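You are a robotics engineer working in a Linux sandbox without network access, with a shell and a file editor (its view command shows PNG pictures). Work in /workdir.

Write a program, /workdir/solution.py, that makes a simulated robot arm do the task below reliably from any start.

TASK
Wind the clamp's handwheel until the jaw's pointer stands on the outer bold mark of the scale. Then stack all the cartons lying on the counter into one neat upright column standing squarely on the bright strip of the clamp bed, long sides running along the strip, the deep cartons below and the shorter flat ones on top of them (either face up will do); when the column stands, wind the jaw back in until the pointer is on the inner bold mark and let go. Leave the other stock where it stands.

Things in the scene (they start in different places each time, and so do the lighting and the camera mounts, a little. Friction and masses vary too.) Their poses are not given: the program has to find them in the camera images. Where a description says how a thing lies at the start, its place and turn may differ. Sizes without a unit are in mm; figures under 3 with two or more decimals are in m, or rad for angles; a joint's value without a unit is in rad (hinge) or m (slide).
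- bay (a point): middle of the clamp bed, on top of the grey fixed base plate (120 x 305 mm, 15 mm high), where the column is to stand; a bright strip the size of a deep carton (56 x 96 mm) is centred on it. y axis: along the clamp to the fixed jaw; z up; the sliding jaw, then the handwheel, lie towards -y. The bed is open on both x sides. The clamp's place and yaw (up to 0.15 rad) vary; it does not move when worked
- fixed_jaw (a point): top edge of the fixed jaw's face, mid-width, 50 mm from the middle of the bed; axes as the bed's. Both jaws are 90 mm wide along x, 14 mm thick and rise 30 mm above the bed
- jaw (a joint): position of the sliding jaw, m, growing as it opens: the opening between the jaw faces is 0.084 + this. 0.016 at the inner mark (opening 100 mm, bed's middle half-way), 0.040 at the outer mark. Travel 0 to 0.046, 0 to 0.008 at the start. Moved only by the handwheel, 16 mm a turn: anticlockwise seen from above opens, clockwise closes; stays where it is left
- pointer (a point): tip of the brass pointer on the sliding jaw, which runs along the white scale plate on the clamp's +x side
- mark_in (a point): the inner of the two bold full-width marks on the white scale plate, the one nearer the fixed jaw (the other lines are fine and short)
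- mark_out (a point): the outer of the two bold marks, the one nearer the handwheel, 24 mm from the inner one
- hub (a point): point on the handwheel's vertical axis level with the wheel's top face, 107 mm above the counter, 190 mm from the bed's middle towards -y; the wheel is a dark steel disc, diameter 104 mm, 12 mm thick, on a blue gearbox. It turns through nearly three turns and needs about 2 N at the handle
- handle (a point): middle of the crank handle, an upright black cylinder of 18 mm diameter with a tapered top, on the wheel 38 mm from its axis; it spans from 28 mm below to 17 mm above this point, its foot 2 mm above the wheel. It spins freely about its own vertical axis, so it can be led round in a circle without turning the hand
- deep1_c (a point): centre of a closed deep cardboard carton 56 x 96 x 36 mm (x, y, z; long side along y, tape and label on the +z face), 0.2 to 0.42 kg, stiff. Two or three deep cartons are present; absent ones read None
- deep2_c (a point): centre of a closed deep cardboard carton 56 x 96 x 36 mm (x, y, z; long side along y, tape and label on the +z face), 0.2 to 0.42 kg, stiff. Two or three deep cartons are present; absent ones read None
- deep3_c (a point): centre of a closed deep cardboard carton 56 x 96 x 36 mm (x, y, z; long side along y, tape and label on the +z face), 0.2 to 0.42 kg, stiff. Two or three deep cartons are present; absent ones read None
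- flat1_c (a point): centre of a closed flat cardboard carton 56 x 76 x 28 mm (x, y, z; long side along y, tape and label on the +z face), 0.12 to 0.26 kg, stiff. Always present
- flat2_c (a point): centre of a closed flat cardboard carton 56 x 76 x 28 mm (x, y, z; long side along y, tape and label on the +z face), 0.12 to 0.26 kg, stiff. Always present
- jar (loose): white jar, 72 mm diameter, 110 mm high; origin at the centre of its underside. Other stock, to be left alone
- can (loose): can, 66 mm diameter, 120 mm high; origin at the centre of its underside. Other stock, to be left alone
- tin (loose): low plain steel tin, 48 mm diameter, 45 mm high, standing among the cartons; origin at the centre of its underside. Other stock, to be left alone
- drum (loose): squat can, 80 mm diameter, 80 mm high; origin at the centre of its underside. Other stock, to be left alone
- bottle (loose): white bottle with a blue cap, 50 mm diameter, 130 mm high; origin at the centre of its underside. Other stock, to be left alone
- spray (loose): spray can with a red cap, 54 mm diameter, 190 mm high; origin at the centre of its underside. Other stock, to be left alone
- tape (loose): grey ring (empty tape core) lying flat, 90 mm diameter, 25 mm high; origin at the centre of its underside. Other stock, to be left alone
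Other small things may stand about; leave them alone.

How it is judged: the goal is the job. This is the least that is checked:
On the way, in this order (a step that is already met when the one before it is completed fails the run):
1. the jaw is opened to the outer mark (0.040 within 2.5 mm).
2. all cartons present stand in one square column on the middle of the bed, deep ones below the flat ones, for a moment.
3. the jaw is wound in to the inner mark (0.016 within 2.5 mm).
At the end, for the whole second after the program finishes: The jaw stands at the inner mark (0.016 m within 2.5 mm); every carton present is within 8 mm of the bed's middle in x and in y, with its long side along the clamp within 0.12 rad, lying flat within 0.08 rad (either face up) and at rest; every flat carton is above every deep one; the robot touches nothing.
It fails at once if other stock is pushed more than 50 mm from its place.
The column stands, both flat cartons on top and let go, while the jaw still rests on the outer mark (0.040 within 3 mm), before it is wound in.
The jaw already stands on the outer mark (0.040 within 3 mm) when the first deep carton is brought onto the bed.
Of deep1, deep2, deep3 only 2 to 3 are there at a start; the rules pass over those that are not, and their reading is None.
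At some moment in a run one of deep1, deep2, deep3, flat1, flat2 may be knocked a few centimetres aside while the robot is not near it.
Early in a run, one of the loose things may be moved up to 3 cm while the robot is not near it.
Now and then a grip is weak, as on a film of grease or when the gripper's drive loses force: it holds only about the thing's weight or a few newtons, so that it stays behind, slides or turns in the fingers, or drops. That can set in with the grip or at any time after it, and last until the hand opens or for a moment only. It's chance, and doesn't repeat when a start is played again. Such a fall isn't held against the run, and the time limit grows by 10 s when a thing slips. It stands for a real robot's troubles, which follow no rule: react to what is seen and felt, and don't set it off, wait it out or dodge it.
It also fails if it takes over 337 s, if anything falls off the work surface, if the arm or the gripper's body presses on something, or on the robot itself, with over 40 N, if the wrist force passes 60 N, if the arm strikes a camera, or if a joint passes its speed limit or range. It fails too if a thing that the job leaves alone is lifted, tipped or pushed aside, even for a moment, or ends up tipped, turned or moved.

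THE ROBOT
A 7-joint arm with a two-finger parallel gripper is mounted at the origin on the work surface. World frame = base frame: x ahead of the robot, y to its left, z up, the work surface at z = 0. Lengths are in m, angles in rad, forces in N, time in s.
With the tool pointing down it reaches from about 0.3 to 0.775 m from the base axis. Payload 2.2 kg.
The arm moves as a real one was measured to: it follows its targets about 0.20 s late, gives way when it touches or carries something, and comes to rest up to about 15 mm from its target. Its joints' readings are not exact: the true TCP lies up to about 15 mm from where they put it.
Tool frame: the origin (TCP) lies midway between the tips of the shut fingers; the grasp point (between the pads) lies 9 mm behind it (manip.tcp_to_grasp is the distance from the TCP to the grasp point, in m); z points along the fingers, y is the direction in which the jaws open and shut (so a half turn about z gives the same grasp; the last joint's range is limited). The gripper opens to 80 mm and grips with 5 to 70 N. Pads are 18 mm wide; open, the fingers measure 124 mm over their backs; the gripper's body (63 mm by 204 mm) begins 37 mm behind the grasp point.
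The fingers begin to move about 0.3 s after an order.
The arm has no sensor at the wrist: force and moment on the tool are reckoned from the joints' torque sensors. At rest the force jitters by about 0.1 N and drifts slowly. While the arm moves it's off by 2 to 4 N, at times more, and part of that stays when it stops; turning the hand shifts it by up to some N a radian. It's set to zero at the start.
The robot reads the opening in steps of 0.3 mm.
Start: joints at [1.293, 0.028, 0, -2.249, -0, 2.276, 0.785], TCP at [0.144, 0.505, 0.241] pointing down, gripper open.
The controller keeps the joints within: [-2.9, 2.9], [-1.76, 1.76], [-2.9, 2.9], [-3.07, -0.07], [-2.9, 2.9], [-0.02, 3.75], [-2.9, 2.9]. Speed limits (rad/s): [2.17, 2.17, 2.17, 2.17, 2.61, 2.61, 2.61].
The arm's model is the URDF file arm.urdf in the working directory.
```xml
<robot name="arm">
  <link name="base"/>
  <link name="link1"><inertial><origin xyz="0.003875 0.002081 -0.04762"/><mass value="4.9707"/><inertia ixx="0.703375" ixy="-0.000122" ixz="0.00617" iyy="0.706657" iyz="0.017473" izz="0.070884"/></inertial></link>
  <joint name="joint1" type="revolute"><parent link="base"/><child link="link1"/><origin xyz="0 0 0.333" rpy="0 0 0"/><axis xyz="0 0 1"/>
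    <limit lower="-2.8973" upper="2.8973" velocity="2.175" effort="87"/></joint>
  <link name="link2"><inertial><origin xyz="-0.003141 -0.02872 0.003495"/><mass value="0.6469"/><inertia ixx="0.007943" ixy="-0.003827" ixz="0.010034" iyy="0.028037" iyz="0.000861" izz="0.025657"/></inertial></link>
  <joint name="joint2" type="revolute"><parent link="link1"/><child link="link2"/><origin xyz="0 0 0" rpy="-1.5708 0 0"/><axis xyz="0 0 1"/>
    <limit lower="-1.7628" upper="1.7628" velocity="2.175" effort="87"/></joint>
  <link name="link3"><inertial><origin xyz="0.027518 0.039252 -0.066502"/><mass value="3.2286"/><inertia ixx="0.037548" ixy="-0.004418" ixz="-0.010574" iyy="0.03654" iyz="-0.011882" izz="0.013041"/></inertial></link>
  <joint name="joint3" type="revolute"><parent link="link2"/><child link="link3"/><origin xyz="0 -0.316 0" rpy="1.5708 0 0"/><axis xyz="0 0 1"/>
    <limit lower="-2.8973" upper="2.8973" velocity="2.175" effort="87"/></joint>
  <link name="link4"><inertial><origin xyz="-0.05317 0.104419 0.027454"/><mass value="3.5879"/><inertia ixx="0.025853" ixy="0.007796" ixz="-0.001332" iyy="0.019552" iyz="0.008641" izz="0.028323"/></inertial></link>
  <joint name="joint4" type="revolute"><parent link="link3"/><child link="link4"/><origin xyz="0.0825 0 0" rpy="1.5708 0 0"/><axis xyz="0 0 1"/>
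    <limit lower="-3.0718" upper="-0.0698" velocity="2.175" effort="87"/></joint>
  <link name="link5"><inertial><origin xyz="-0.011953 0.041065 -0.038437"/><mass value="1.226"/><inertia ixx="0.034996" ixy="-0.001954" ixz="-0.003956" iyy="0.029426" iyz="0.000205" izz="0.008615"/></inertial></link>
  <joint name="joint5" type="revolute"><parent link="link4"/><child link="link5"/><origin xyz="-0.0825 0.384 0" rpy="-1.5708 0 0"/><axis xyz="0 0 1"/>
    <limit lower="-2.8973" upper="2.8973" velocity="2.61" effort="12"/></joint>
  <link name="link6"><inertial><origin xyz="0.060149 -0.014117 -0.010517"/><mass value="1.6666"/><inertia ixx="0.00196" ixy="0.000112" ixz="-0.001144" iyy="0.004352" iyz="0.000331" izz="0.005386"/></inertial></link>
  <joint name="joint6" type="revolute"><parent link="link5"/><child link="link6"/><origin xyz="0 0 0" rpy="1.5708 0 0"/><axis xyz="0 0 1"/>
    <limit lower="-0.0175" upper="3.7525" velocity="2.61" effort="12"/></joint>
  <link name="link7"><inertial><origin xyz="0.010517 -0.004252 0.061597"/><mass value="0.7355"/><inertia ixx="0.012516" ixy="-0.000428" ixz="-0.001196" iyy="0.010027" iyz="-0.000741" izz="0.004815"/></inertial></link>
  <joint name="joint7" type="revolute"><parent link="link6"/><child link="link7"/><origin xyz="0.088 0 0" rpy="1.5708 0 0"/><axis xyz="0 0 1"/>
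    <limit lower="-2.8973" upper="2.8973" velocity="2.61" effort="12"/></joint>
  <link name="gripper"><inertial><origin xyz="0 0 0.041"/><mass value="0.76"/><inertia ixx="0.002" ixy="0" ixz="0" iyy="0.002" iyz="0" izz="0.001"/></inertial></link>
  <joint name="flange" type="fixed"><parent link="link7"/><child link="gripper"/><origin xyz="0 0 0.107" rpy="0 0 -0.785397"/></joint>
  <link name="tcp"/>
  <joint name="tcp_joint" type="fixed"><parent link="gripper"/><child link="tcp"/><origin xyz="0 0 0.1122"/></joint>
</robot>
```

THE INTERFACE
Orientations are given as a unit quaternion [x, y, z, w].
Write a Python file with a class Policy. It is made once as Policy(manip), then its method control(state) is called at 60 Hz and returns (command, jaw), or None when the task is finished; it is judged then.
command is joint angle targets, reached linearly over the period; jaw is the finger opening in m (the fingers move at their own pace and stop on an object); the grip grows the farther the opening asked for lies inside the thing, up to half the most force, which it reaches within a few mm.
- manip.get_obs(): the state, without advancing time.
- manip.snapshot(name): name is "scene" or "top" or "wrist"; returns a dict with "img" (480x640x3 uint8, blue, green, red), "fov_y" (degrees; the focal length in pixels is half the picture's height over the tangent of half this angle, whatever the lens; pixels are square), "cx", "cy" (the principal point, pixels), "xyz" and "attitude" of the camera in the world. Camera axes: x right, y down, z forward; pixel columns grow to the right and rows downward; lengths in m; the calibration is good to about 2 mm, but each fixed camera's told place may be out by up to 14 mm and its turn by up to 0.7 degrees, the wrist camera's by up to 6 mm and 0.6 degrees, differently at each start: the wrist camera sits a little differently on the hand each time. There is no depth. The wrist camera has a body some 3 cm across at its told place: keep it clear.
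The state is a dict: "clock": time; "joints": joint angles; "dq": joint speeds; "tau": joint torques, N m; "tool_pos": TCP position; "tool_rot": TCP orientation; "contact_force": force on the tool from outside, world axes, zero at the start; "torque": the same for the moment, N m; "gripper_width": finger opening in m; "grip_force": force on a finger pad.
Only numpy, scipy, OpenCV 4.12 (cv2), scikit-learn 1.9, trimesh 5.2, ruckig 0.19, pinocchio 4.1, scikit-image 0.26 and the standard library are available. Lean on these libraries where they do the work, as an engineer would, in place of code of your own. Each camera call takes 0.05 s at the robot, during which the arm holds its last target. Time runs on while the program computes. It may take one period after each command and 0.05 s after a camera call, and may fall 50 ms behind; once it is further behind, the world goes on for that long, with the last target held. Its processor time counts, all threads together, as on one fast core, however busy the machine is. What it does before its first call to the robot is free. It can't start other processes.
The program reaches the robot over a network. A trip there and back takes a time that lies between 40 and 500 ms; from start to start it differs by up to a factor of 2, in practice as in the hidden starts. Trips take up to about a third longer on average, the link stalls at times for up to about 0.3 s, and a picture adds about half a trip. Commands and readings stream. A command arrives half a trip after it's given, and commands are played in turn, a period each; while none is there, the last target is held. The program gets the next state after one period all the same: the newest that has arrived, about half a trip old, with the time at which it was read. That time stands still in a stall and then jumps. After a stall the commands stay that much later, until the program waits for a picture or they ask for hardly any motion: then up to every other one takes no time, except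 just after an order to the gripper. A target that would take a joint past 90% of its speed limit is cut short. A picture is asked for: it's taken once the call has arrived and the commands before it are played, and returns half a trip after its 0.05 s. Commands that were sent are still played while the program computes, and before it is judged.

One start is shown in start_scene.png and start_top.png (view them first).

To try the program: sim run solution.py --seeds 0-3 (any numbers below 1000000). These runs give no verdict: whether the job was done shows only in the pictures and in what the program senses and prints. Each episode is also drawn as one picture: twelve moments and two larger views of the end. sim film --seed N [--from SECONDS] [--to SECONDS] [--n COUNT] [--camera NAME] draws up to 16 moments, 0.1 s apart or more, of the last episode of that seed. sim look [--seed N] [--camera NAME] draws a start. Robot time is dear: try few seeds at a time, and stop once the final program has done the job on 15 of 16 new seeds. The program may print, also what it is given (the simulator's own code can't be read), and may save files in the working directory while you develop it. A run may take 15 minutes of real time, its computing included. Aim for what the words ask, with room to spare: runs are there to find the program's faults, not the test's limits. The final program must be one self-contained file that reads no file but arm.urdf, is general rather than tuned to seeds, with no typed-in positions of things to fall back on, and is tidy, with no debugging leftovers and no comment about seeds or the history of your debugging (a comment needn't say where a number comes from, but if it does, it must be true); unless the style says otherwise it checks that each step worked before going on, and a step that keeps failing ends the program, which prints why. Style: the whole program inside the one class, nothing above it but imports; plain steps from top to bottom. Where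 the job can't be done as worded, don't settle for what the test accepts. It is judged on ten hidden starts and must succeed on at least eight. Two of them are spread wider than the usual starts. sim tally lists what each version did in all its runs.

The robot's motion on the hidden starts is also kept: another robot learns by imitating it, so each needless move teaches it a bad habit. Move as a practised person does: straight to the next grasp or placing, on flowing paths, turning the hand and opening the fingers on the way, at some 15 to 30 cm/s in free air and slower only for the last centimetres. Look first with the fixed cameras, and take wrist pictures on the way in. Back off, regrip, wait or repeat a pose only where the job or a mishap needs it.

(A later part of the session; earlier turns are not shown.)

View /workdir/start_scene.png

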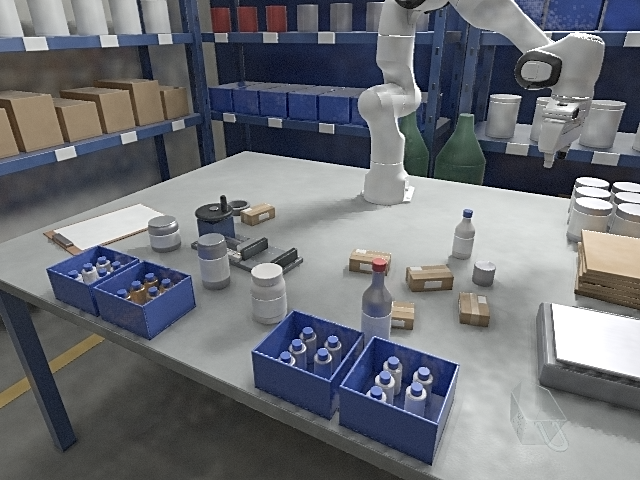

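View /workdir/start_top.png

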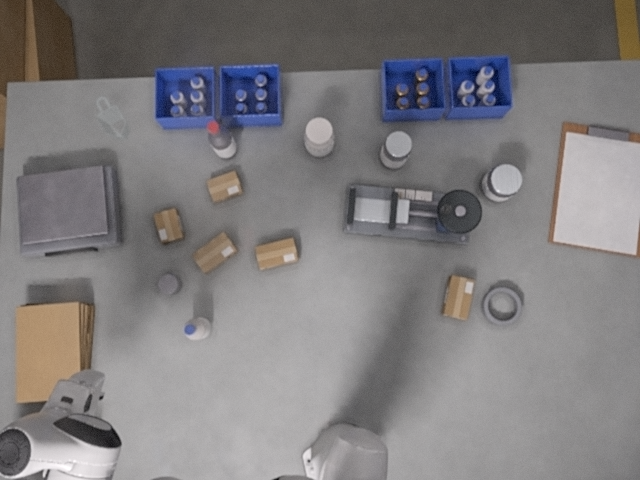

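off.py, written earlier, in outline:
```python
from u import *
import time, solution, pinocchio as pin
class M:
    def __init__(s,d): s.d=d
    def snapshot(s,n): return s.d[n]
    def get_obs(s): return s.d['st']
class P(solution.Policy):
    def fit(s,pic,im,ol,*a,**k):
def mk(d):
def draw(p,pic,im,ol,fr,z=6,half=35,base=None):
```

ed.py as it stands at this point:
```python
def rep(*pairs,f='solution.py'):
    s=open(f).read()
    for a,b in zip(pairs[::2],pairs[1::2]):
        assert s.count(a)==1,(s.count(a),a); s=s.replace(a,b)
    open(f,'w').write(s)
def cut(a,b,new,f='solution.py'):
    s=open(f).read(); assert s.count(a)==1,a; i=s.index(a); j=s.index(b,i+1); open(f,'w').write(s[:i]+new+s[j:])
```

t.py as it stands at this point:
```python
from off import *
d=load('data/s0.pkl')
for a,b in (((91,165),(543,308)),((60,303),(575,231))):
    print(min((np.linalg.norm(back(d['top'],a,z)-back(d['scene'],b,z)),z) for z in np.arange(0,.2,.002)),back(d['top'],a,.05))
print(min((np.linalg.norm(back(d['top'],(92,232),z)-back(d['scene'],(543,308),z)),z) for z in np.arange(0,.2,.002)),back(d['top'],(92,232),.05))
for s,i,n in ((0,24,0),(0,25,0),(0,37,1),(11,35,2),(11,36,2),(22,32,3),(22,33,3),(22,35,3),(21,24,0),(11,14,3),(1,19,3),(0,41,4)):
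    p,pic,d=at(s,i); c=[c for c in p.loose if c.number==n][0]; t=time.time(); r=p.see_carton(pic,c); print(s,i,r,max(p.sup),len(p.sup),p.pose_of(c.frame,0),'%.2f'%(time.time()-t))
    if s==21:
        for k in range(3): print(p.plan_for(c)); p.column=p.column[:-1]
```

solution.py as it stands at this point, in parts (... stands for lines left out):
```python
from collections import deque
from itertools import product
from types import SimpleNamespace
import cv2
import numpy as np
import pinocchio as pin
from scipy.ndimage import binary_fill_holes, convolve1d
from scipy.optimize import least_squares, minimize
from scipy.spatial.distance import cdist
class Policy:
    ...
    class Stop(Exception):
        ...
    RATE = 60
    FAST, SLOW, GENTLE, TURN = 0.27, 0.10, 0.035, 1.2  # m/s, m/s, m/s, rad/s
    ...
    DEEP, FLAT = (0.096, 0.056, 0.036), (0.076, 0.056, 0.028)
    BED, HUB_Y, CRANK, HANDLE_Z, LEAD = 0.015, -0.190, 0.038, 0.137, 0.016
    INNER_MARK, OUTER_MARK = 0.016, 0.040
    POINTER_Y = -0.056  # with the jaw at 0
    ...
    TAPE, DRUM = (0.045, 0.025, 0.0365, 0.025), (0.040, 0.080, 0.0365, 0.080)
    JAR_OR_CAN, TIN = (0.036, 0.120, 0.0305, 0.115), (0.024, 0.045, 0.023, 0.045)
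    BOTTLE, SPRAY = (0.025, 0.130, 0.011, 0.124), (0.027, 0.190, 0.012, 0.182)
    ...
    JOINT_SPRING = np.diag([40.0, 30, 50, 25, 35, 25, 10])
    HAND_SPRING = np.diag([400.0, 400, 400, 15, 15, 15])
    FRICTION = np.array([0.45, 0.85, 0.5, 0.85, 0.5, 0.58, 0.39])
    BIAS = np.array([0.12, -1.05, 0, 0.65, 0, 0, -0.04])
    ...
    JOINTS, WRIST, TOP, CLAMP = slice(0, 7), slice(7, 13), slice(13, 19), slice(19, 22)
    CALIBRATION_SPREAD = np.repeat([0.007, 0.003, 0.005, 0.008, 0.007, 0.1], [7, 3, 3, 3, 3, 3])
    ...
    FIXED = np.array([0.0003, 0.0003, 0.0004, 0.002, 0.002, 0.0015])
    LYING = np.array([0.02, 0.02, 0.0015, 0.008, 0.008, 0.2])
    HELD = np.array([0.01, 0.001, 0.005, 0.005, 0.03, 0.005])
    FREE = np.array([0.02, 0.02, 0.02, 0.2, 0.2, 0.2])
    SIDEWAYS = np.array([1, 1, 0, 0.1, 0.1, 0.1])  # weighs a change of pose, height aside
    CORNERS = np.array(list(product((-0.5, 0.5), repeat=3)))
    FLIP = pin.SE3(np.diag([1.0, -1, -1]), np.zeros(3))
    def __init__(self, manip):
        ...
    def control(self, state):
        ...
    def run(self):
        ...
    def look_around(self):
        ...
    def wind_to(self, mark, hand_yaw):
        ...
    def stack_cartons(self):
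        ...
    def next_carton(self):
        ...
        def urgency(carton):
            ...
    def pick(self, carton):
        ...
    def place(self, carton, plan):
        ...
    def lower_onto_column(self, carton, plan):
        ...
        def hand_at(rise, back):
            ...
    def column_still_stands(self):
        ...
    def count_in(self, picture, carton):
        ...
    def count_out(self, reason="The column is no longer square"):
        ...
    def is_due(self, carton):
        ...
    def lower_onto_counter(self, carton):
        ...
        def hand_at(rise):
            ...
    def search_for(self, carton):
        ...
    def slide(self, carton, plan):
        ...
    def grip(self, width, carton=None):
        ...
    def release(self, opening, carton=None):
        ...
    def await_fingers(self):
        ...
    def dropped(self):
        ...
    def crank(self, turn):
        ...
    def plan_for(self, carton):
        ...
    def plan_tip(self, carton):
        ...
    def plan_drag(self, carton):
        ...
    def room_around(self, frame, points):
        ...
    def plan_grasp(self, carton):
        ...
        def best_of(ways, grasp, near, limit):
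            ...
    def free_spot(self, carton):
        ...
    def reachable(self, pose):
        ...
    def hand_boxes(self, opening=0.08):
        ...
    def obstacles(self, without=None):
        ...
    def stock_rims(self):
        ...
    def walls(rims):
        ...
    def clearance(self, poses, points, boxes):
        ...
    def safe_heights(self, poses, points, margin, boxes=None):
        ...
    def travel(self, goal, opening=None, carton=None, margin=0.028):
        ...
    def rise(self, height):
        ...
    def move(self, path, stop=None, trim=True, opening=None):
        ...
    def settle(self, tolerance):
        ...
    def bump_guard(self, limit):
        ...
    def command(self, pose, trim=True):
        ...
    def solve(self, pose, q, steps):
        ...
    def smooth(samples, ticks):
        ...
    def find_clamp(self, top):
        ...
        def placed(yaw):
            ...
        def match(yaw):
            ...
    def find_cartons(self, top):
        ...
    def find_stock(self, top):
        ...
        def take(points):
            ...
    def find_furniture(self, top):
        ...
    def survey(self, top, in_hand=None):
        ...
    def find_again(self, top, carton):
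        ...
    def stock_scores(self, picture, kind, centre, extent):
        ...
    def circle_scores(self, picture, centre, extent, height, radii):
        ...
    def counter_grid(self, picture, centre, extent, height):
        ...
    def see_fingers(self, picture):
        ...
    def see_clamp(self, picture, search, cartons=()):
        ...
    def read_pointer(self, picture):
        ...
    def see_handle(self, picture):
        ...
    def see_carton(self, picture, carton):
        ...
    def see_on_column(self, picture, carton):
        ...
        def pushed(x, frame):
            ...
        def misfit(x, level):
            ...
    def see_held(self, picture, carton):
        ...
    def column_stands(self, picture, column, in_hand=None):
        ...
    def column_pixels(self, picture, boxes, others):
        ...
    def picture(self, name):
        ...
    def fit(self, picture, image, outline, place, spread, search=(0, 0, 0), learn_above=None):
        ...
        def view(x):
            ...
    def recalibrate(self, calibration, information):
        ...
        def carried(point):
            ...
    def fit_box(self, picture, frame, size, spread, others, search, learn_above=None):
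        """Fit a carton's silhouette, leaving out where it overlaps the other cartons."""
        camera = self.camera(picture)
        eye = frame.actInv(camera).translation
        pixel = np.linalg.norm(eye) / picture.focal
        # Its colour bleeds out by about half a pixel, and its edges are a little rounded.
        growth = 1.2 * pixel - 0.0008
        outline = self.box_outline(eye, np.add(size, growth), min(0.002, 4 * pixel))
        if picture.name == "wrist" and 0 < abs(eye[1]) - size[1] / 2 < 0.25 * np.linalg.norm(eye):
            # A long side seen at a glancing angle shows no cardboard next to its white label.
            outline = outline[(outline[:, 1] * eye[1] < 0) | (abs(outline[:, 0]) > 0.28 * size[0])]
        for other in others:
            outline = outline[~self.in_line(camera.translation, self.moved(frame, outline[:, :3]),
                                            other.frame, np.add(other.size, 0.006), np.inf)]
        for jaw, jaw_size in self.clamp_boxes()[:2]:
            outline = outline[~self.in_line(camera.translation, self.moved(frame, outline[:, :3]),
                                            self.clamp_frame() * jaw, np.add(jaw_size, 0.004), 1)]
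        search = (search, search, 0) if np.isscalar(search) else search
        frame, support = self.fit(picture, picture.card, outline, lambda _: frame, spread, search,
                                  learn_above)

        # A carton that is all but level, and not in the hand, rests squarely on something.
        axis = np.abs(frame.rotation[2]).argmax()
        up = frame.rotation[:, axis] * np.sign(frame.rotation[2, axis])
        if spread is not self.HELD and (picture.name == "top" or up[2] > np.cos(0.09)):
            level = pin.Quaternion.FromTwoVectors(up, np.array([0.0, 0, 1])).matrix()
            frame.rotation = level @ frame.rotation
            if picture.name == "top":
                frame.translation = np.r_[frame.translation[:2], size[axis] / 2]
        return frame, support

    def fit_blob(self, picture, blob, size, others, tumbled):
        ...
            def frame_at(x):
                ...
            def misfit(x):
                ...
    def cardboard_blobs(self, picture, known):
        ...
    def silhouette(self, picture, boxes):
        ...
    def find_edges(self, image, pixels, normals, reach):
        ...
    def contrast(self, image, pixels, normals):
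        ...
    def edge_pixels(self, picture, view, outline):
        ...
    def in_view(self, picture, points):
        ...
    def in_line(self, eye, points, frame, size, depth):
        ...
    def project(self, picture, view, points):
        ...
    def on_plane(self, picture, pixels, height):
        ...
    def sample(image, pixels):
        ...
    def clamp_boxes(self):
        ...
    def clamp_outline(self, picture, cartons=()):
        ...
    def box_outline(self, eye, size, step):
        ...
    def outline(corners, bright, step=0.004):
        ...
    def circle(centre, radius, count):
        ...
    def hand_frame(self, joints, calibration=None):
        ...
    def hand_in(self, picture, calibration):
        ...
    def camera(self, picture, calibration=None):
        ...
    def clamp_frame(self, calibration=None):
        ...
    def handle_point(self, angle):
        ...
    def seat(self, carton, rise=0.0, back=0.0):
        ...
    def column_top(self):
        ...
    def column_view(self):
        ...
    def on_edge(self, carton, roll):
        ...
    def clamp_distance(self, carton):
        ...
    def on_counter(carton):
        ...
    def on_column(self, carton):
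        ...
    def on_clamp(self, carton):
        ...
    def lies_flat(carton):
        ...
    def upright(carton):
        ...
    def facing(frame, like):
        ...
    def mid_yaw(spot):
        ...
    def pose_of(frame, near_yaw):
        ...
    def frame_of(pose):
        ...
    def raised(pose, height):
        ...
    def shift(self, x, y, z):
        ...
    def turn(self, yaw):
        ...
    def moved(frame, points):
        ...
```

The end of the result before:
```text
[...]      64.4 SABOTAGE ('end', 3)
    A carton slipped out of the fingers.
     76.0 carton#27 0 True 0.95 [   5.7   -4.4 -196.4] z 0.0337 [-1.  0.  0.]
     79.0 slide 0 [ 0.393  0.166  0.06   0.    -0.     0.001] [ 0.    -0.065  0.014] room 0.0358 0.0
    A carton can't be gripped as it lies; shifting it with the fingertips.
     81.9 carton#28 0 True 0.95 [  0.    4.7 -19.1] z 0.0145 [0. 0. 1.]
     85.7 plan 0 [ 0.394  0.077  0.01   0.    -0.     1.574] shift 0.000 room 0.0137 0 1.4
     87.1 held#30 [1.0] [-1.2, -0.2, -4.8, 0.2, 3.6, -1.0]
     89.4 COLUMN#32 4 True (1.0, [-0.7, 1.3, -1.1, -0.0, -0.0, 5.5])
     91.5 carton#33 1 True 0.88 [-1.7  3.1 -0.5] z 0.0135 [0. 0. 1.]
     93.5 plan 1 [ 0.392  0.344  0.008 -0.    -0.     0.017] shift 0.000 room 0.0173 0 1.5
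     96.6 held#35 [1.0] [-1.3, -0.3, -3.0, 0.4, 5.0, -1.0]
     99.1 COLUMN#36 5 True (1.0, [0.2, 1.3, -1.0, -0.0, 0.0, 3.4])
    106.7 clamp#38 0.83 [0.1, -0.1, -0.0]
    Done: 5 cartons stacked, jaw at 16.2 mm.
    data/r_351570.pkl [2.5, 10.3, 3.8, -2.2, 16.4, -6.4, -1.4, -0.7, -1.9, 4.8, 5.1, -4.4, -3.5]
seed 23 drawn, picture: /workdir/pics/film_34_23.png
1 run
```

```bash
cd /workdir && export OMP_NUM_THREADS=1; time sim look --seed 200 --camera top; python - <<'E'
from off import *
import glob,os
f=max(glob.glob('pics/*'),key=os.path.getmtime); print(f,cv2.imread(f).shape)
for i in range(5):
    d=load(f'data/s{i}.pkl')['top']; print(d['xyz'],d['attitude'],d['fov_y'],d['cx'],d['cy'])
E
```

```text
picture: /workdir/pics/look_9.png
pics/look_9.png (480, 640, 3)
[0.3532 0.0407 1.3765] [-0.7007  0.7099 -0.0512  0.0499] 46.18716104889734 308.58184925843614 232.07992625173438
[0.3258 0.0543 1.3912] [-0.6978  0.7122 -0.0507  0.0564] 46.18716104889734 308.58184925843614 232.07992625173438
[0.3443 0.0674 1.4055] [ 0.7103 -0.6998  0.0609 -0.0459] 46.18716104889734 308.58184925843614 232.07992625173438
[0.3564 0.0511 1.4047] [ 0.7141 -0.6975  0.0415 -0.0435] 46.18716104889734 308.58184925843614 232.07992625173438
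[0.3285 0.04   1.3911] [ 0.707  -0.703   0.0491 -0.0589] 46.18716104889734 308.58184925843614 232.07992625173438

real	0m5.115s
user	0m0.066s
sys	0m0.020s
```

```bash
cd /workdir && export OMP_NUM_THREADS=1; mkdir -p looks; for s in $(seq 200 259); do f=$(sim look --seed $s --camera top | sed 's/picture: //'); cp $f looks/$s.png; done; cat > lk.py <<'E'
from off import *
import sys
np.set_printoptions(precision=3,suppress=True,linewidth=200)
def start(s):
    d=load('data/s0.pkl'); d['top']=dict(d['top'],img=cv2.imread(f'looks/{s}.png'),xyz=np.array([.342,.05,1.393]),attitude=np.array([.7053,-.7053,.0505,-.0505])/np.linalg.norm([.7053,-.7053,.0505,-.0505]))
    return mk(d),d
if __name__=='__main__':
  for s in range(200,260):
    try: p,d=start(s)
    except Exception as e: print(s,'FAIL',repr(e)); continue
    top=p.first_top; nb=len(p.cardboard_blobs(top,[]))
    mg=[]
    for b in p.cardboard_blobs(top,[]): mg.append([round(float(p.fit_blob(top,b,z,[],False)[1]),2) for z in (p.DEEP,p.FLAT)])
    print(s,'clamp',p.sup[0],p.calibration[19:],'n',len(p.loose),nb,'minsup',min(map(max,mg)),'margin %.2f'%min(abs(a-b) for a,b in mg),'stock',len(p.stock),'%.2f'%min(t.score for t in p.stock))
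    p.jaw=.04; p.handle_angle=np.pi
    for c in p.loose:
        pl=p.plan_for(c)
        if pl is None: print('      NONE',c.frame.translation)
        elif pl.slide is not None: print('      drag',pl.pick,'%.4f'%pl.room)
        elif pl.room<.008 or (pl.place is None and p.is_due(c)): print('      tight',pl.pick,'%.4f'%pl.room,pl.place)
    im=d['top']['img'].copy()
    for t in p.stock:
        cv2.polylines(im,[np.round(p.project(top,p.camera(top).inverse(),p.circle(np.r_[t.xy,t.kind[3]],t.kind[0],20))).astype(np.int32)],True,(0,255,0))
    for b in p.bulky: cv2.polylines(im,[np.round(p.project(top,p.camera(top).inverse(),b)).astype(np.int32)],True,(0,255,255))
    cv2.putText(im,str(s),(300,400),0,1,(255,255,255),2); cv2.imwrite(f'looks/o{s}.png',im)
E
python lk.py
```

```text
200 clamp 1.0 [ 0.558 -0.093 -0.075] n 4 4 minsup 0.92 margin 0.16 stock 7 0.53
      drag [ 0.405  0.201  0.03   0.    -0.     2.85 ] 0.0156
201 clamp 0.99 [ 0.549 -0.048  0.018] n 4 4 minsup 0.74 margin 0.14 stock 7 0.53
202 clamp 0.99 [0.558 0.016 0.054] n 4 4 minsup 0.77 margin 0.15 stock 7 0.55
203 clamp 0.99 [ 0.609 -0.071 -0.058] n 4 4 minsup 0.91 margin 0.13 stock 7 0.57
      drag [0.662 0.259 0.034 0.    0.4   2.812] 0.0160
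204 clamp 1.0 [ 0.466  0.075 -0.069] n 5 5 minsup 0.89 margin 0.18 stock 7 0.57
      drag [ 0.619  0.191  0.03   0.    -0.     1.862] 0.0162
205 clamp 0.94 [ 0.596  0.061 -0.08 ] n 4 4 minsup 0.82 margin 0.16 stock 7 0.37
      drag [ 0.612  0.31   0.03   0.    -0.     2.961] 0.0200
206 clamp 1.0 [ 0.499 -0.078 -0.023] n 5 5 minsup 0.91 margin 0.17 stock 7 0.58
      tight [ 0.391  0.299  0.011  0.    -0.72   3.844] 0.0092 None
207 clamp 0.97 [0.606 0.001 0.018] n 4 4 minsup 0.75 margin 0.14 stock 7 0.50
208 clamp 0.85 [ 0.548  0.021 -0.031] n 5 5 minsup 0.74 margin 0.12 stock 7 0.54
      drag [ 0.724  0.143  0.03   0.    -0.     2.757] 0.0194
209 clamp 0.87 [ 0.603 -0.025 -0.118] n 5 5 minsup 0.87 margin 0.14 stock 7 0.56
210 clamp 0.88 [0.478 0.073 0.045] n 5 5 minsup 0.79 margin 0.17 stock 7 0.56
      drag [ 0.54  -0.246  0.042 -0.    -0.4    1.746] 0.0185
      drag [ 0.524  0.488  0.038  0.    -0.     1.668] 0.0230
211 clamp 0.93 [ 0.542 -0.005  0.014] n 5 5 minsup 0.88 margin 0.17 stock 7 0.55
212 clamp 0.92 [ 0.553 -0.033  0.087] n 4 4 minsup 0.92 margin 0.16 stock 7 0.58
      drag [ 0.634  0.299  0.038  0.    -0.     2.947] 0.0147
213 clamp 1.0 [ 0.43  -0.002 -0.072] n 5 5 minsup 0.86 margin 0.17 stock 7 0.56
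      drag [ 0.691  0.185  0.034  0.    -0.4    0.337] 0.0182
      drag [ 0.384  0.359  0.038  0.     0.    -0.139] 0.0349
214 clamp 0.93 [ 0.599 -0.129  0.106] n 4 4 minsup 0.77 margin 0.11 stock 7 0.55
      drag [ 0.464  0.287  0.03   0.    -0.     1.657] 0.0153
      drag [ 0.672  0.181  0.042  0.    -0.4    1.375] 0.0203
215 clamp 0.97 [ 0.638 -0.004  0.088] n 4 4 minsup 0.87 margin 0.16 stock 7 0.54
216 clamp 0.99 [0.538 0.11  0.005] n 5 5 minsup 0.91 margin 0.23 stock 7 0.58
217 clamp 0.95 [ 0.563 -0.069  0.056] n 4 4 minsup 0.9 margin 0.22 stock 7 0.54
218 clamp 0.97 [ 0.62  -0.065  0.036] n 4 4 minsup 0.86 margin 0.22 stock 7 0.58
      drag [ 0.471  0.448  0.038 -0.    -0.     0.45 ] 0.0230
219 clamp 1.0 [0.425 0.003 0.177] n 4 4 minsup 0.95 margin 0.22 stock 7 0.59
220 clamp 0.96 [0.547 0.014 0.131] n 5 5 minsup 0.67 margin 0.07 stock 7 0.56
      drag [ 0.573 -0.45   0.03  -0.    -0.     1.106] 0.0200
221 clamp 1.0 [0.581 0.004 0.045] n 4 4 minsup 0.65 margin 0.04 stock 7 0.29
      drag [ 0.498 -0.409  0.03  -0.    -0.     0.89 ] 0.0193
222 clamp 0.93 [0.465 0.013 0.102] n 4 4 minsup 0.87 margin 0.18 stock 7 0.58
      drag [ 0.35   0.25   0.038  0.     0.    -0.972] 0.0361
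223 clamp 1.0 [ 0.601  0.047 -0.048] n 4 4 minsup 0.86 margin 0.23 stock 7 0.54
      drag [ 0.561 -0.388  0.042  0.    -0.4    1.415] 0.0183
224 clamp 0.99 [ 0.574  0.041 -0.13 ] n 4 4 minsup 0.8 margin 0.20 stock 7 0.57
225 clamp 0.99 [ 0.442  0.092 -0.114] n 4 4 minsup 0.82 margin 0.22 stock 7 0.57
226 clamp 0.85 [0.49  0.084 0.118] n 5 5 minsup 0.75 margin 0.16 stock 7 0.56
      drag [ 0.551 -0.441  0.03  -0.    -0.     1.319] 0.0173
227 clamp 1.0 [ 0.547 -0.071 -0.044] n 4 4 minsup 0.91 margin 0.22 stock 7 0.55
228 clamp 0.95 [ 0.497 -0.039 -0.077] n 4 5 minsup 0.59 margin 0.04 stock 7 0.54
229 clamp 0.96 [ 0.519 -0.044 -0.031] n 5 5 minsup 0.89 margin 0.17 stock 7 0.57
230 clamp 0.97 [0.606 0.012 0.148] n 4 4 minsup 0.88 margin 0.18 stock 7 0.54
231 clamp 0.96 [ 0.49  -0.018 -0.051] n 5 5 minsup 0.81 margin 0.15 stock 7 0.55
      tight [ 0.519 -0.389  0.011 -0.    -0.72   1.235] 0.0089 None
232 clamp 0.85 [ 0.599 -0.007 -0.081] n 5 5 minsup 0.77 margin 0.18 stock 7 0.57
233 clamp 1.0 [ 0.527  0.005 -0.023] n 5 5 minsup 0.91 margin 0.18 stock 7 0.57
      drag [ 0.495 -0.315  0.042 -0.    -0.4    0.573] 0.0320
234 clamp 0.98 [ 0.463  0.082 -0.098] n 5 5 minsup 0.92 margin 0.18 stock 7 0.56
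235 clamp 0.99 [ 0.554 -0.08  -0.136] n 4 4 minsup 0.89 margin 0.19 stock 7 0.59
      drag [ 0.547  0.431  0.03   0.    -0.     1.46 ] 0.0150
236 clamp 0.78 [0.626 0.03  0.061] n 5 5 minsup 0.86 margin 0.19 stock 7 0.54
      drag [ 0.66   0.29   0.042  0.    -0.4    1.224] 0.0184
237 clamp 0.93 [0.569 0.007 0.058] n 4 4 minsup 0.84 margin 0.13 stock 7 0.53
      drag [ 0.577  0.429  0.03   0.    -0.     1.229] 0.0150
238 clamp 0.98 [ 0.606 -0.096 -0.007] n 4 4 minsup 0.91 margin 0.17 stock 7 0.55
      drag [ 0.568  0.419  0.03   0.    -0.     1.574] 0.0150
      drag [ 0.454  0.386  0.038 -0.    -0.     0.434] 0.0182
239 clamp 0.94 [ 0.433 -0.014 -0.041] n 5 5 minsup 0.79 margin 0.08 stock 7 0.52
240 clamp 1.0 [ 0.615 -0.055 -0.014] n 5 5 minsup 0.89 margin 0.17 stock 7 0.55
      tight [0.368 0.351 0.011 0.    0.54  1.633] 0.0101 None
241 clamp 1.0 [0.512 0.038 0.001] n 4 4 minsup 0.76 margin 0.11 stock 7 0.54
242 clamp 0.98 [ 0.585 -0.055 -0.137] n 5 5 minsup 0.83 margin 0.20 stock 7 0.52
      drag [ 0.447  0.254  0.03  -0.    -0.     0.734] 0.0215
      drag [ 0.686  0.102  0.03   0.    -0.     1.969] 0.0292
243 clamp 0.93 [0.453 0.121 0.097] n 4 4 minsup 0.79 margin 0.09 stock 7 0.55
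244 clamp 0.97 [ 0.486 -0.065  0.047] n 4 4 minsup 0.89 margin 0.20 stock 7 0.58
245 clamp 0.9 [ 0.568  0.015 -0.133] n 4 4 minsup 0.92 margin 0.19 stock 7 0.55
246 clamp 0.96 [ 0.431 -0.017  0.04 ] n 5 5 minsup 0.82 margin 0.14 stock 7 0.58
      drag [ 0.715  0.076  0.038  0.    -0.     2.902] 0.0191
247 clamp 0.98 [ 0.624 -0.032  0.048] n 5 5 minsup 0.8 margin 0.16 stock 7 0.58
248 FAIL Stop('3 cartons are seen where there should be four or five')
249 clamp 0.86 [ 0.493  0.057 -0.136] n 5 5 minsup 0.84 margin 0.14 stock 7 0.57
250 clamp 0.99 [ 0.604  0.006 -0.115] n 5 5 minsup 0.92 margin 0.15 stock 7 0.57
251 clamp 0.94 [ 0.482 -0.008 -0.055] n 5 6 minsup 0.0 margin 0.00 stock 7 0.56
252 clamp 0.93 [ 0.512  0.073 -0.008] n 5 5 minsup 0.81 margin 0.19 stock 7 0.41
      drag [ 0.606  0.243  0.03   0.     0.    -0.42 ] 0.0162
253 clamp 0.82 [0.593 0.016 0.04 ] n 5 5 minsup 0.7 margin 0.01 stock 7 0.56
254 clamp 0.98 [ 0.5    0.051 -0.094] n 5 5 minsup 0.87 margin 0.14 stock 7 0.57
255 clamp 0.99 [0.623 0.033 0.007] n 5 5 minsup 0.85 margin 0.19 stock 7 0.57
256 clamp 0.85 [ 0.485  0.024 -0.003] n 4 4 minsup 0.66 margin 0.19 stock 7 0.53
      drag [ 0.698  0.209  0.042  0.    -0.4    0.272] 0.0173
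257 clamp 1.0 [0.432 0.055 0.121] n 5 5 minsup 0.85 margin 0.17 stock 7 0.55
258 clamp 0.96 [ 0.482  0.044 -0.136] n 5 5 minsup 0.85 margin 0.18 stock 7 0.56
      drag [ 0.388 -0.468  0.038  0.    -0.     1.617] 0.0266
259 clamp 0.87 [0.406 0.025 0.078] n 4 4 minsup 0.9 margin 0.10 stock 7 0.50
```

```bash
cd /workdir && export OMP_NUM_THREADS=1; cat > lk2.py <<'E'
from lk import *
rows=[]
for s in map(int,sys.argv[1:]):
    d=load('data/s0.pkl'); d['top']=dict(d['top'],img=cv2.imread(f'looks/{s}.png'),xyz=np.array([.342,.05,1.393]),attitude=np.array([.7053,-.7053,.0505,-.0505])/np.linalg.norm([.7053,-.7053,.0505,-.0505]))
    p=P(M(d)); p.sup=[]; p.state=d['st']
    try: p.look_around()
    except Exception as e: print(e)
    top=p.first_top; im=d['top']['img']; c=np.dstack([top.card*180]*3).astype(np.uint8)
    for b in p.cardboard_blobs(top,[]): print(s,b.mean(0).round(),[round(float(p.fit_blob(top,b,z,[],False)[1]),2) for z in (p.DEEP,p.FLAT)])
    rows.append(cv2.resize(np.hstack([im[100:340,90:540],c[100:340,90:540]]),None,fx=2,fy=2,interpolation=0))
cv2.imwrite('m.png',np.vstack(rows))
E
python lk2.py 228 248 253 221
```

View /workdir/m.png

```text
228 [517. 264.] [0.55, 0.59]
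228 [212. 250.] [0.99, 0.77]
228 [160. 232.] [0.99, 0.76]
228 [193. 187.] [0.52, 0.85]
228 [244. 182.] [0.46, 0.88]
3 cartons are seen where there should be four or five
248 [511. 293.] [0.41, 0.75]
248 [281. 271.] [0.96, 0.79]
248 [146. 252.] [0.57, 0.55]
248 [218. 201.] [0.6, 0.91]
253 [207. 316.] [0.65, 0.96]
253 [253. 276.] [0.9, 0.73]
253 [453. 261.] [0.7, 0.69]
253 [208. 254.] [0.7, 0.75]
253 [254. 226.] [0.59, 0.97]
221 [193. 315.] [0.99, 0.8]
221 [220. 264.] [0.68, 1.0]
221 [160. 257.] [0.65, 0.61]
221 [493. 251.] [0.54, 0.89]
```

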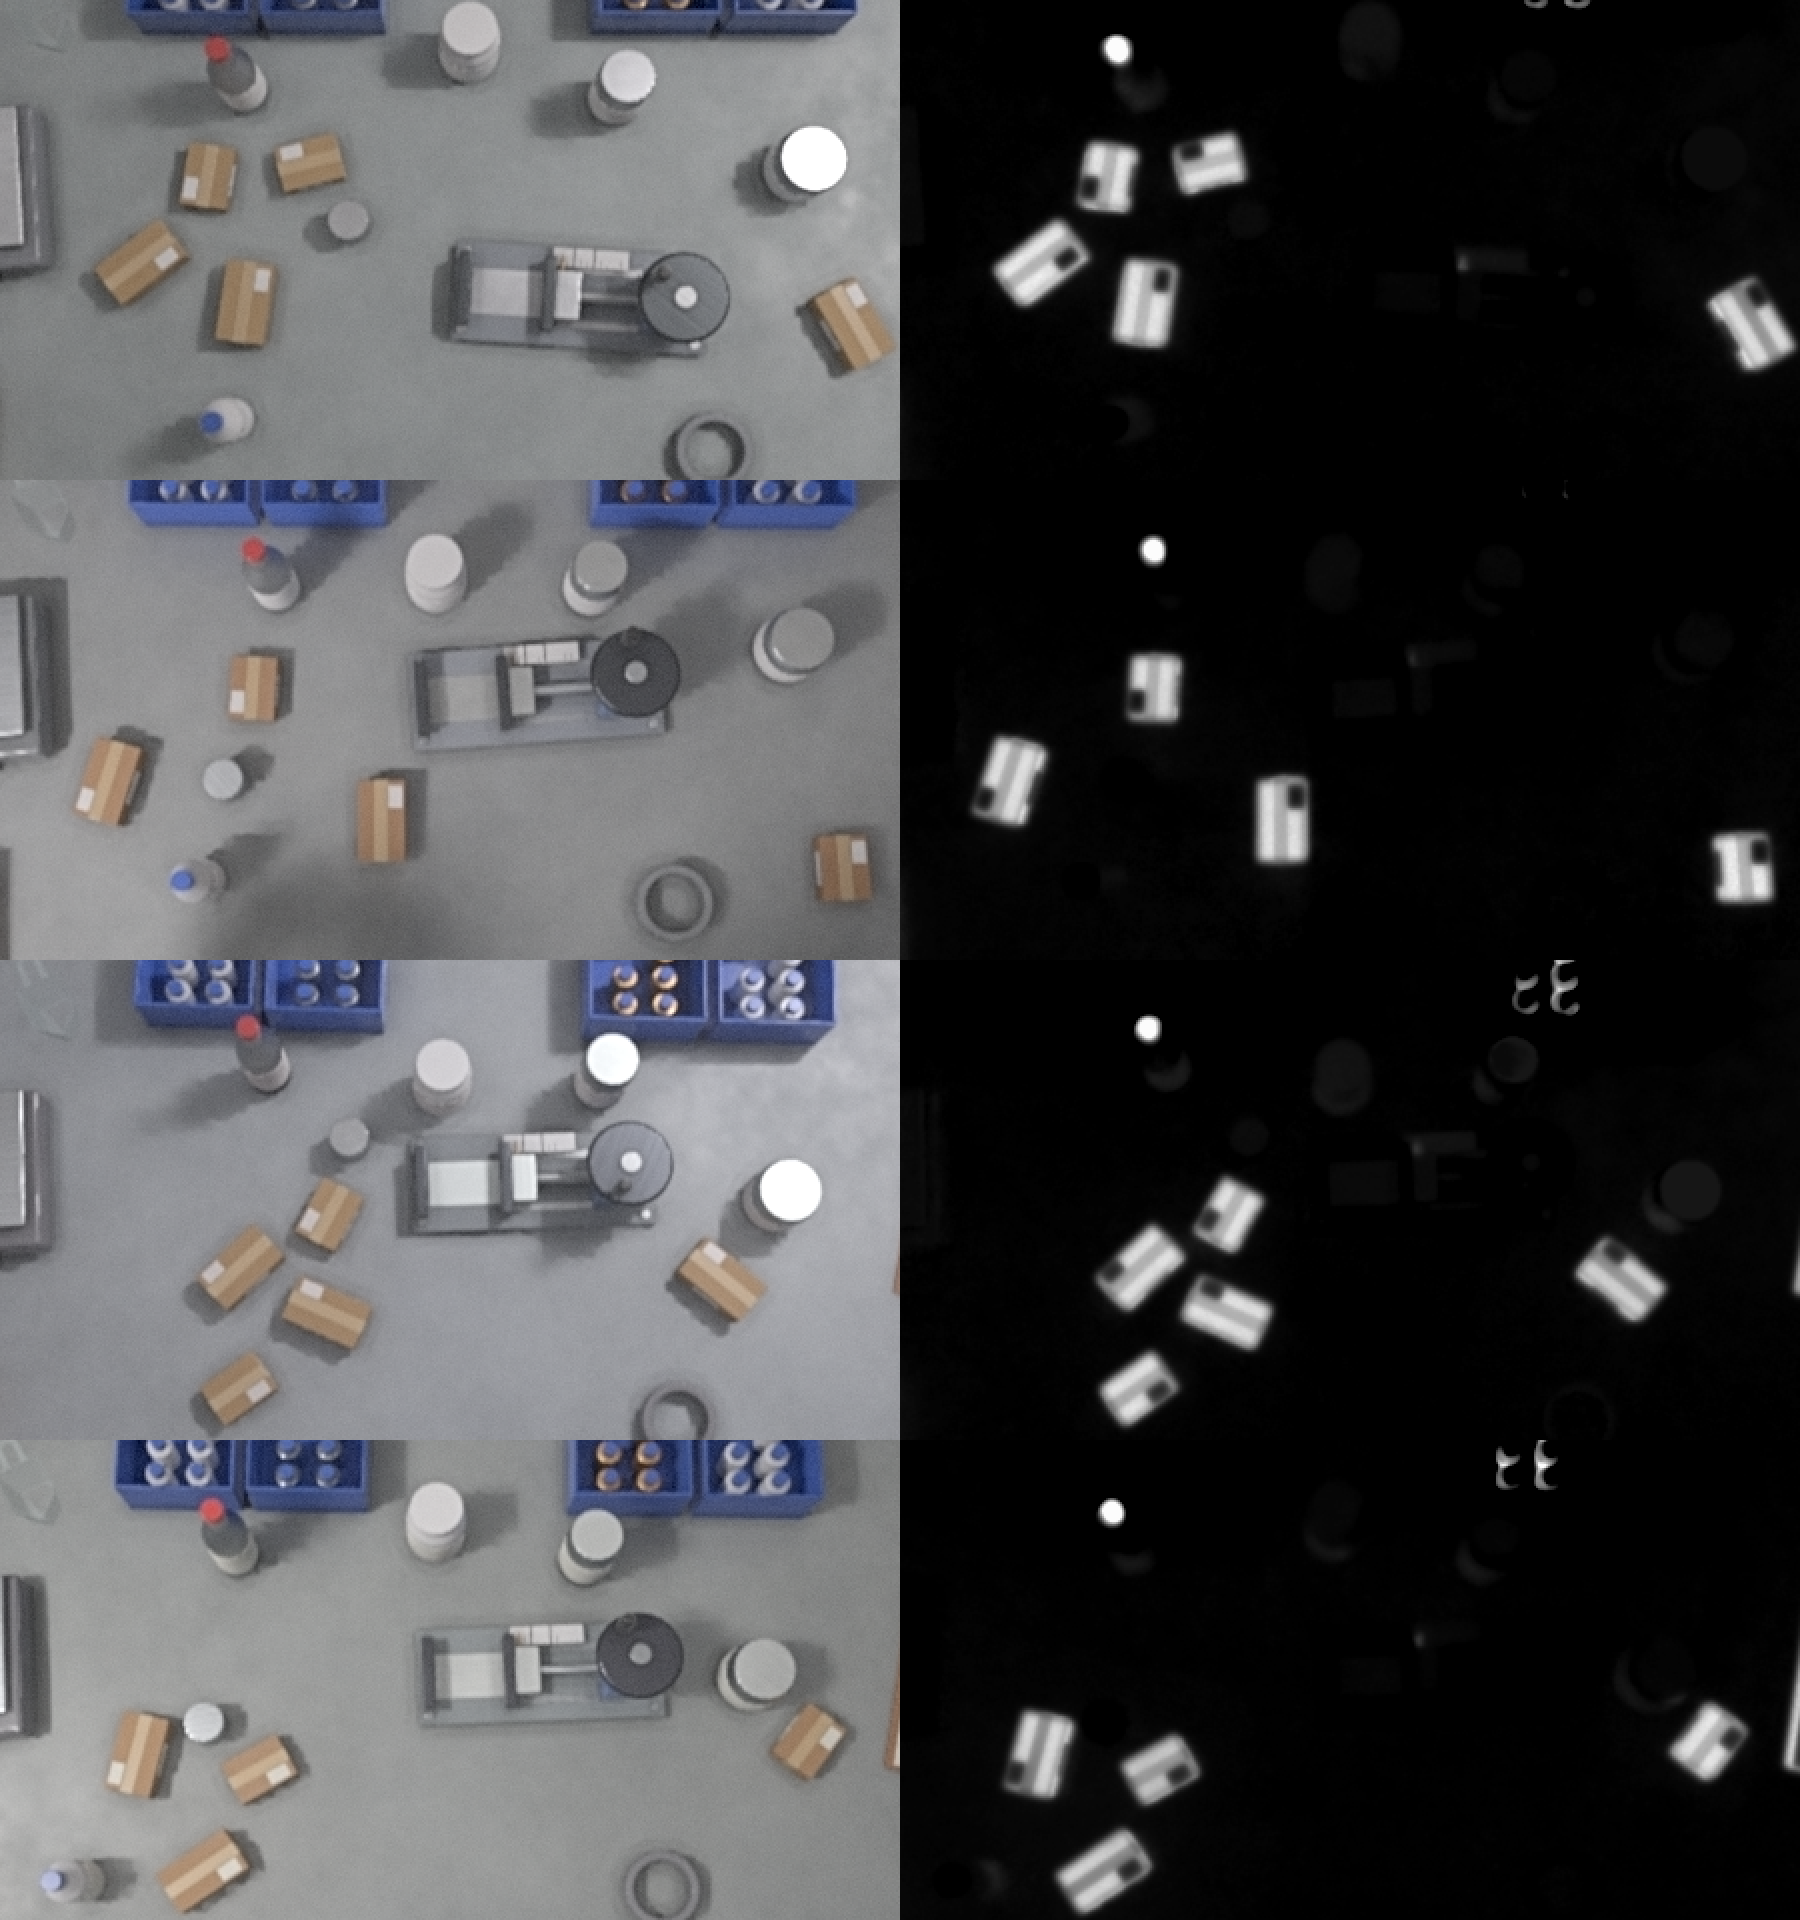

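```bash
cd /workdir && export OMP_NUM_THREADS=1; python - <<'E'
from ed import *
rep('''        if picture.name == "wrist" and 0 < abs(eye[1]) - size[1] / 2 < 0.25 * np.linalg.norm(eye):
            # A long side seen at a glancing angle shows no cardboard next to its white label.
''','''        slant = (abs(eye[1]) - size[1] / 2) / np.linalg.norm(eye)
        if 0 < slant < (0.25 if picture.name == "wrist" else 1):
            # From afar or at a glancing angle, a long side shows no cardboard below its label.
''')
rep("    for b in p.cardboard_blobs(top,[]): mg.append([round(float(p.fit_blob(top,b,z,[],False)[1]),2) for z in (p.DEEP,p.FLAT)])",
"    L=[round(max(cv2.minAreaRect(1000*p.on_plane(top,b,.02)[:,:2].astype(np.float32))[1])) for b in p.cardboard_blobs(top,[])]\n    for b in p.cardboard_blobs(top,[]): mg.append([round(float(p.fit_blob(top,b,z,[],False)[1]),2) for z in (p.DEEP,p.FLAT)])","'stock',len","sorted(L),'stock',len",f='lk.py')
E
python lk.py | grep -v "^  "
```

```text
200 clamp 1.0 [ 0.558 -0.093 -0.075] n 4 4 minsup 0.97 margin 0.24 [82, 85, 104, 106] stock 7 0.53
201 clamp 0.99 [ 0.549 -0.048  0.018] n 4 4 minsup 0.76 margin 0.13 [86, 86, 101, 105] stock 7 0.53
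202 clamp 0.99 [0.558 0.016 0.054] n 4 4 minsup 0.73 margin 0.17 [82, 84, 105, 112] stock 7 0.55
203 clamp 0.99 [ 0.609 -0.071 -0.058] n 4 4 minsup 0.94 margin 0.23 [83, 88, 105, 108] stock 7 0.57
204 clamp 1.0 [ 0.466  0.075 -0.069] n 5 5 minsup 0.83 margin 0.12 [82, 86, 105, 107, 108] stock 7 0.57
205 clamp 0.94 [ 0.596  0.061 -0.08 ] n 4 4 minsup 0.77 margin 0.19 [85, 88, 105, 109] stock 7 0.37
206 clamp 1.0 [ 0.499 -0.078 -0.023] n 5 5 minsup 0.91 margin 0.17 [83, 86, 101, 104, 105] stock 7 0.58
207 clamp 0.97 [0.606 0.001 0.018] n 4 4 minsup 0.79 margin 0.15 [84, 88, 106, 106] stock 7 0.50
208 clamp 0.85 [ 0.548  0.021 -0.031] n 5 5 minsup 0.81 margin 0.16 [87, 87, 104, 109, 110] stock 7 0.54
209 clamp 0.87 [ 0.603 -0.025 -0.118] n 5 5 minsup 0.89 margin 0.20 [84, 86, 102, 103, 104] stock 7 0.56
210 clamp 0.88 [0.478 0.073 0.045] n 5 5 minsup 0.78 margin 0.12 [82, 83, 104, 104, 105] stock 7 0.56
211 clamp 0.93 [ 0.542 -0.005  0.014] n 5 5 minsup 0.85 margin 0.20 [85, 85, 106, 107, 109] stock 7 0.55
212 clamp 0.92 [ 0.553 -0.033  0.087] n 4 4 minsup 0.96 margin 0.19 [80, 81, 105, 108] stock 7 0.58
213 clamp 1.0 [ 0.43  -0.002 -0.072] n 5 5 minsup 0.84 margin 0.20 [82, 83, 102, 105, 106] stock 7 0.56
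214 clamp 0.93 [ 0.599 -0.129  0.106] n 4 4 minsup 0.87 margin 0.20 [80, 83, 103, 107] stock 7 0.55
215 clamp 0.97 [ 0.638 -0.004  0.088] n 4 4 minsup 0.85 margin 0.19 [84, 84, 105, 106] stock 7 0.54
216 clamp 0.99 [0.538 0.11  0.005] n 5 5 minsup 0.94 margin 0.25 [86, 87, 106, 109, 114] stock 7 0.58
217 clamp 0.95 [ 0.563 -0.069  0.056] n 4 4 minsup 0.82 margin 0.31 [80, 84, 104, 106] stock 7 0.54
218 clamp 0.97 [ 0.62  -0.065  0.036] n 4 4 minsup 0.84 margin 0.17 [85, 86, 101, 106] stock 7 0.58
219 clamp 1.0 [0.425 0.003 0.177] n 4 4 minsup 0.9 margin 0.28 [81, 85, 107, 107] stock 7 0.59
220 clamp 0.96 [0.547 0.014 0.131] n 5 5 minsup 0.69 margin 0.16 [82, 83, 102, 103, 105] stock 7 0.56
221 clamp 1.0 [0.581 0.004 0.045] n 4 4 minsup 0.77 margin 0.15 [81, 87, 102, 104] stock 7 0.29
222 clamp 0.93 [0.465 0.013 0.102] n 4 4 minsup 0.79 margin 0.09 [83, 84, 102, 103] stock 7 0.58
223 clamp 1.0 [ 0.601  0.047 -0.048] n 4 4 minsup 0.89 margin 0.14 [85, 86, 109, 114] stock 7 0.54
224 clamp 0.99 [ 0.574  0.041 -0.13 ] n 4 4 minsup 0.9 margin 0.24 [81, 84, 100, 102] stock 7 0.57
225 clamp 0.99 [ 0.442  0.092 -0.114] n 4 4 minsup 0.85 margin 0.25 [84, 84, 102, 105] stock 7 0.57
226 clamp 0.85 [0.49  0.084 0.118] n 5 5 minsup 0.71 margin 0.20 [81, 83, 102, 102, 104] stock 7 0.56
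227 clamp 1.0 [ 0.547 -0.071 -0.044] n 4 4 minsup 0.9 margin 0.25 [84, 85, 101, 104] stock 7 0.55
228 clamp 0.95 [ 0.497 -0.039 -0.077] n 5 5 minsup 0.79 margin 0.14 [84, 85, 101, 104, 106] stock 7 0.54
229 clamp 0.96 [ 0.519 -0.044 -0.031] n 5 5 minsup 0.88 margin 0.18 [85, 86, 103, 104, 110] stock 7 0.57
230 clamp 0.97 [0.606 0.012 0.148] n 4 4 minsup 0.91 margin 0.25 [84, 85, 104, 107] stock 7 0.54
231 clamp 0.96 [ 0.49  -0.018 -0.051] n 5 5 minsup 0.86 margin 0.17 [83, 83, 103, 104, 110] stock 7 0.55
232 clamp 0.85 [ 0.599 -0.007 -0.081] n 5 5 minsup 0.8 margin 0.17 [82, 83, 102, 107, 107] stock 7 0.57
233 clamp 1.0 [ 0.527  0.005 -0.023] n 5 5 minsup 0.91 margin 0.18 [84, 85, 105, 107, 110] stock 7 0.57
234 clamp 0.98 [ 0.463  0.082 -0.098] n 5 5 minsup 0.92 margin 0.18 [79, 86, 104, 105, 107] stock 7 0.56
235 clamp 0.99 [ 0.554 -0.08  -0.136] n 4 4 minsup 0.89 margin 0.22 [84, 85, 102, 105] stock 7 0.59
236 clamp 0.78 [0.626 0.03  0.061] n 5 5 minsup 0.85 margin 0.22 [85, 86, 108, 111, 111] stock 7 0.54
237 clamp 0.93 [0.569 0.007 0.058] n 4 4 minsup 0.89 margin 0.16 [83, 85, 106, 107] stock 7 0.53
238 clamp 0.98 [ 0.606 -0.096 -0.007] n 4 4 minsup 0.88 margin 0.20 [83, 88, 106, 107] stock 7 0.55
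239 clamp 0.94 [ 0.433 -0.014 -0.041] n 5 5 minsup 0.85 margin 0.26 [85, 90, 106, 107, 108] stock 7 0.52
240 clamp 1.0 [ 0.615 -0.055 -0.014] n 5 5 minsup 0.85 margin 0.20 [85, 85, 103, 106, 108] stock 7 0.55
241 clamp 1.0 [0.512 0.038 0.001] n 4 4 minsup 0.79 margin 0.14 [86, 86, 103, 105] stock 7 0.54
242 clamp 0.98 [ 0.585 -0.055 -0.137] n 5 5 minsup 0.82 margin 0.22 [85, 86, 102, 108, 111] stock 7 0.52
243 clamp 0.93 [0.453 0.121 0.097] n 4 4 minsup 0.73 margin 0.04 [85, 85, 105, 106] stock 7 0.55
244 clamp 0.97 [ 0.486 -0.065  0.047] n 4 4 minsup 0.86 margin 0.24 [86, 86, 104, 109] stock 7 0.58
245 clamp 0.9 [ 0.568  0.015 -0.133] n 4 4 minsup 0.88 margin 0.24 [85, 85, 103, 103] stock 7 0.55
246 clamp 0.96 [ 0.431 -0.017  0.04 ] n 5 5 minsup 0.75 margin 0.16 [84, 90, 105, 106, 113] stock 7 0.58
247 clamp 0.98 [ 0.624 -0.032  0.048] n 5 5 minsup 0.83 margin 0.22 [84, 85, 105, 105, 108] stock 7 0.58
248 clamp 0.98 [0.595 0.012 0.07 ] n 4 4 minsup 0.72 margin 0.16 [82, 83, 103, 105] stock 7 0.57
249 clamp 0.86 [ 0.493  0.057 -0.136] n 5 5 minsup 0.83 margin 0.14 [83, 83, 102, 106, 109] stock 7 0.57
250 clamp 0.99 [ 0.604  0.006 -0.115] n 5 5 minsup 0.96 margin 0.18 [85, 86, 103, 105, 106] stock 7 0.57
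251 clamp 0.94 [ 0.482 -0.008 -0.055] n 5 6 minsup 0.0 margin 0.00 [84, 85, 105, 105, 107, 211] stock 7 0.56
252 clamp 0.93 [ 0.512  0.073 -0.008] n 5 5 minsup 0.9 margin 0.23 [82, 82, 103, 104, 107] stock 7 0.41
253 clamp 0.82 [0.593 0.016 0.04 ] n 5 5 minsup 0.64 margin 0.01 [82, 83, 99, 99, 102] stock 7 0.56
254 clamp 0.98 [ 0.5    0.051 -0.094] n 5 5 minsup 0.9 margin 0.17 [83, 86, 103, 103, 106] stock 7 0.57
255 clamp 0.99 [0.623 0.033 0.007] n 5 5 minsup 0.82 margin 0.24 [83, 84, 104, 106, 112] stock 7 0.57
256 clamp 0.85 [ 0.485  0.024 -0.003] n 4 4 minsup 0.8 margin 0.19 [81, 86, 104, 105] stock 7 0.53
257 clamp 1.0 [0.432 0.055 0.121] n 5 5 minsup 0.79 margin 0.21 [82, 83, 102, 107, 108] stock 7 0.55
258 clamp 0.96 [ 0.482  0.044 -0.136] n 5 5 minsup 0.82 margin 0.20 [82, 84, 101, 106, 110] stock 7 0.56
259 clamp 0.87 [0.406 0.025 0.078] n 4 4 minsup 0.88 margin 0.12 [81, 84, 106, 106] stock 7 0.50
```

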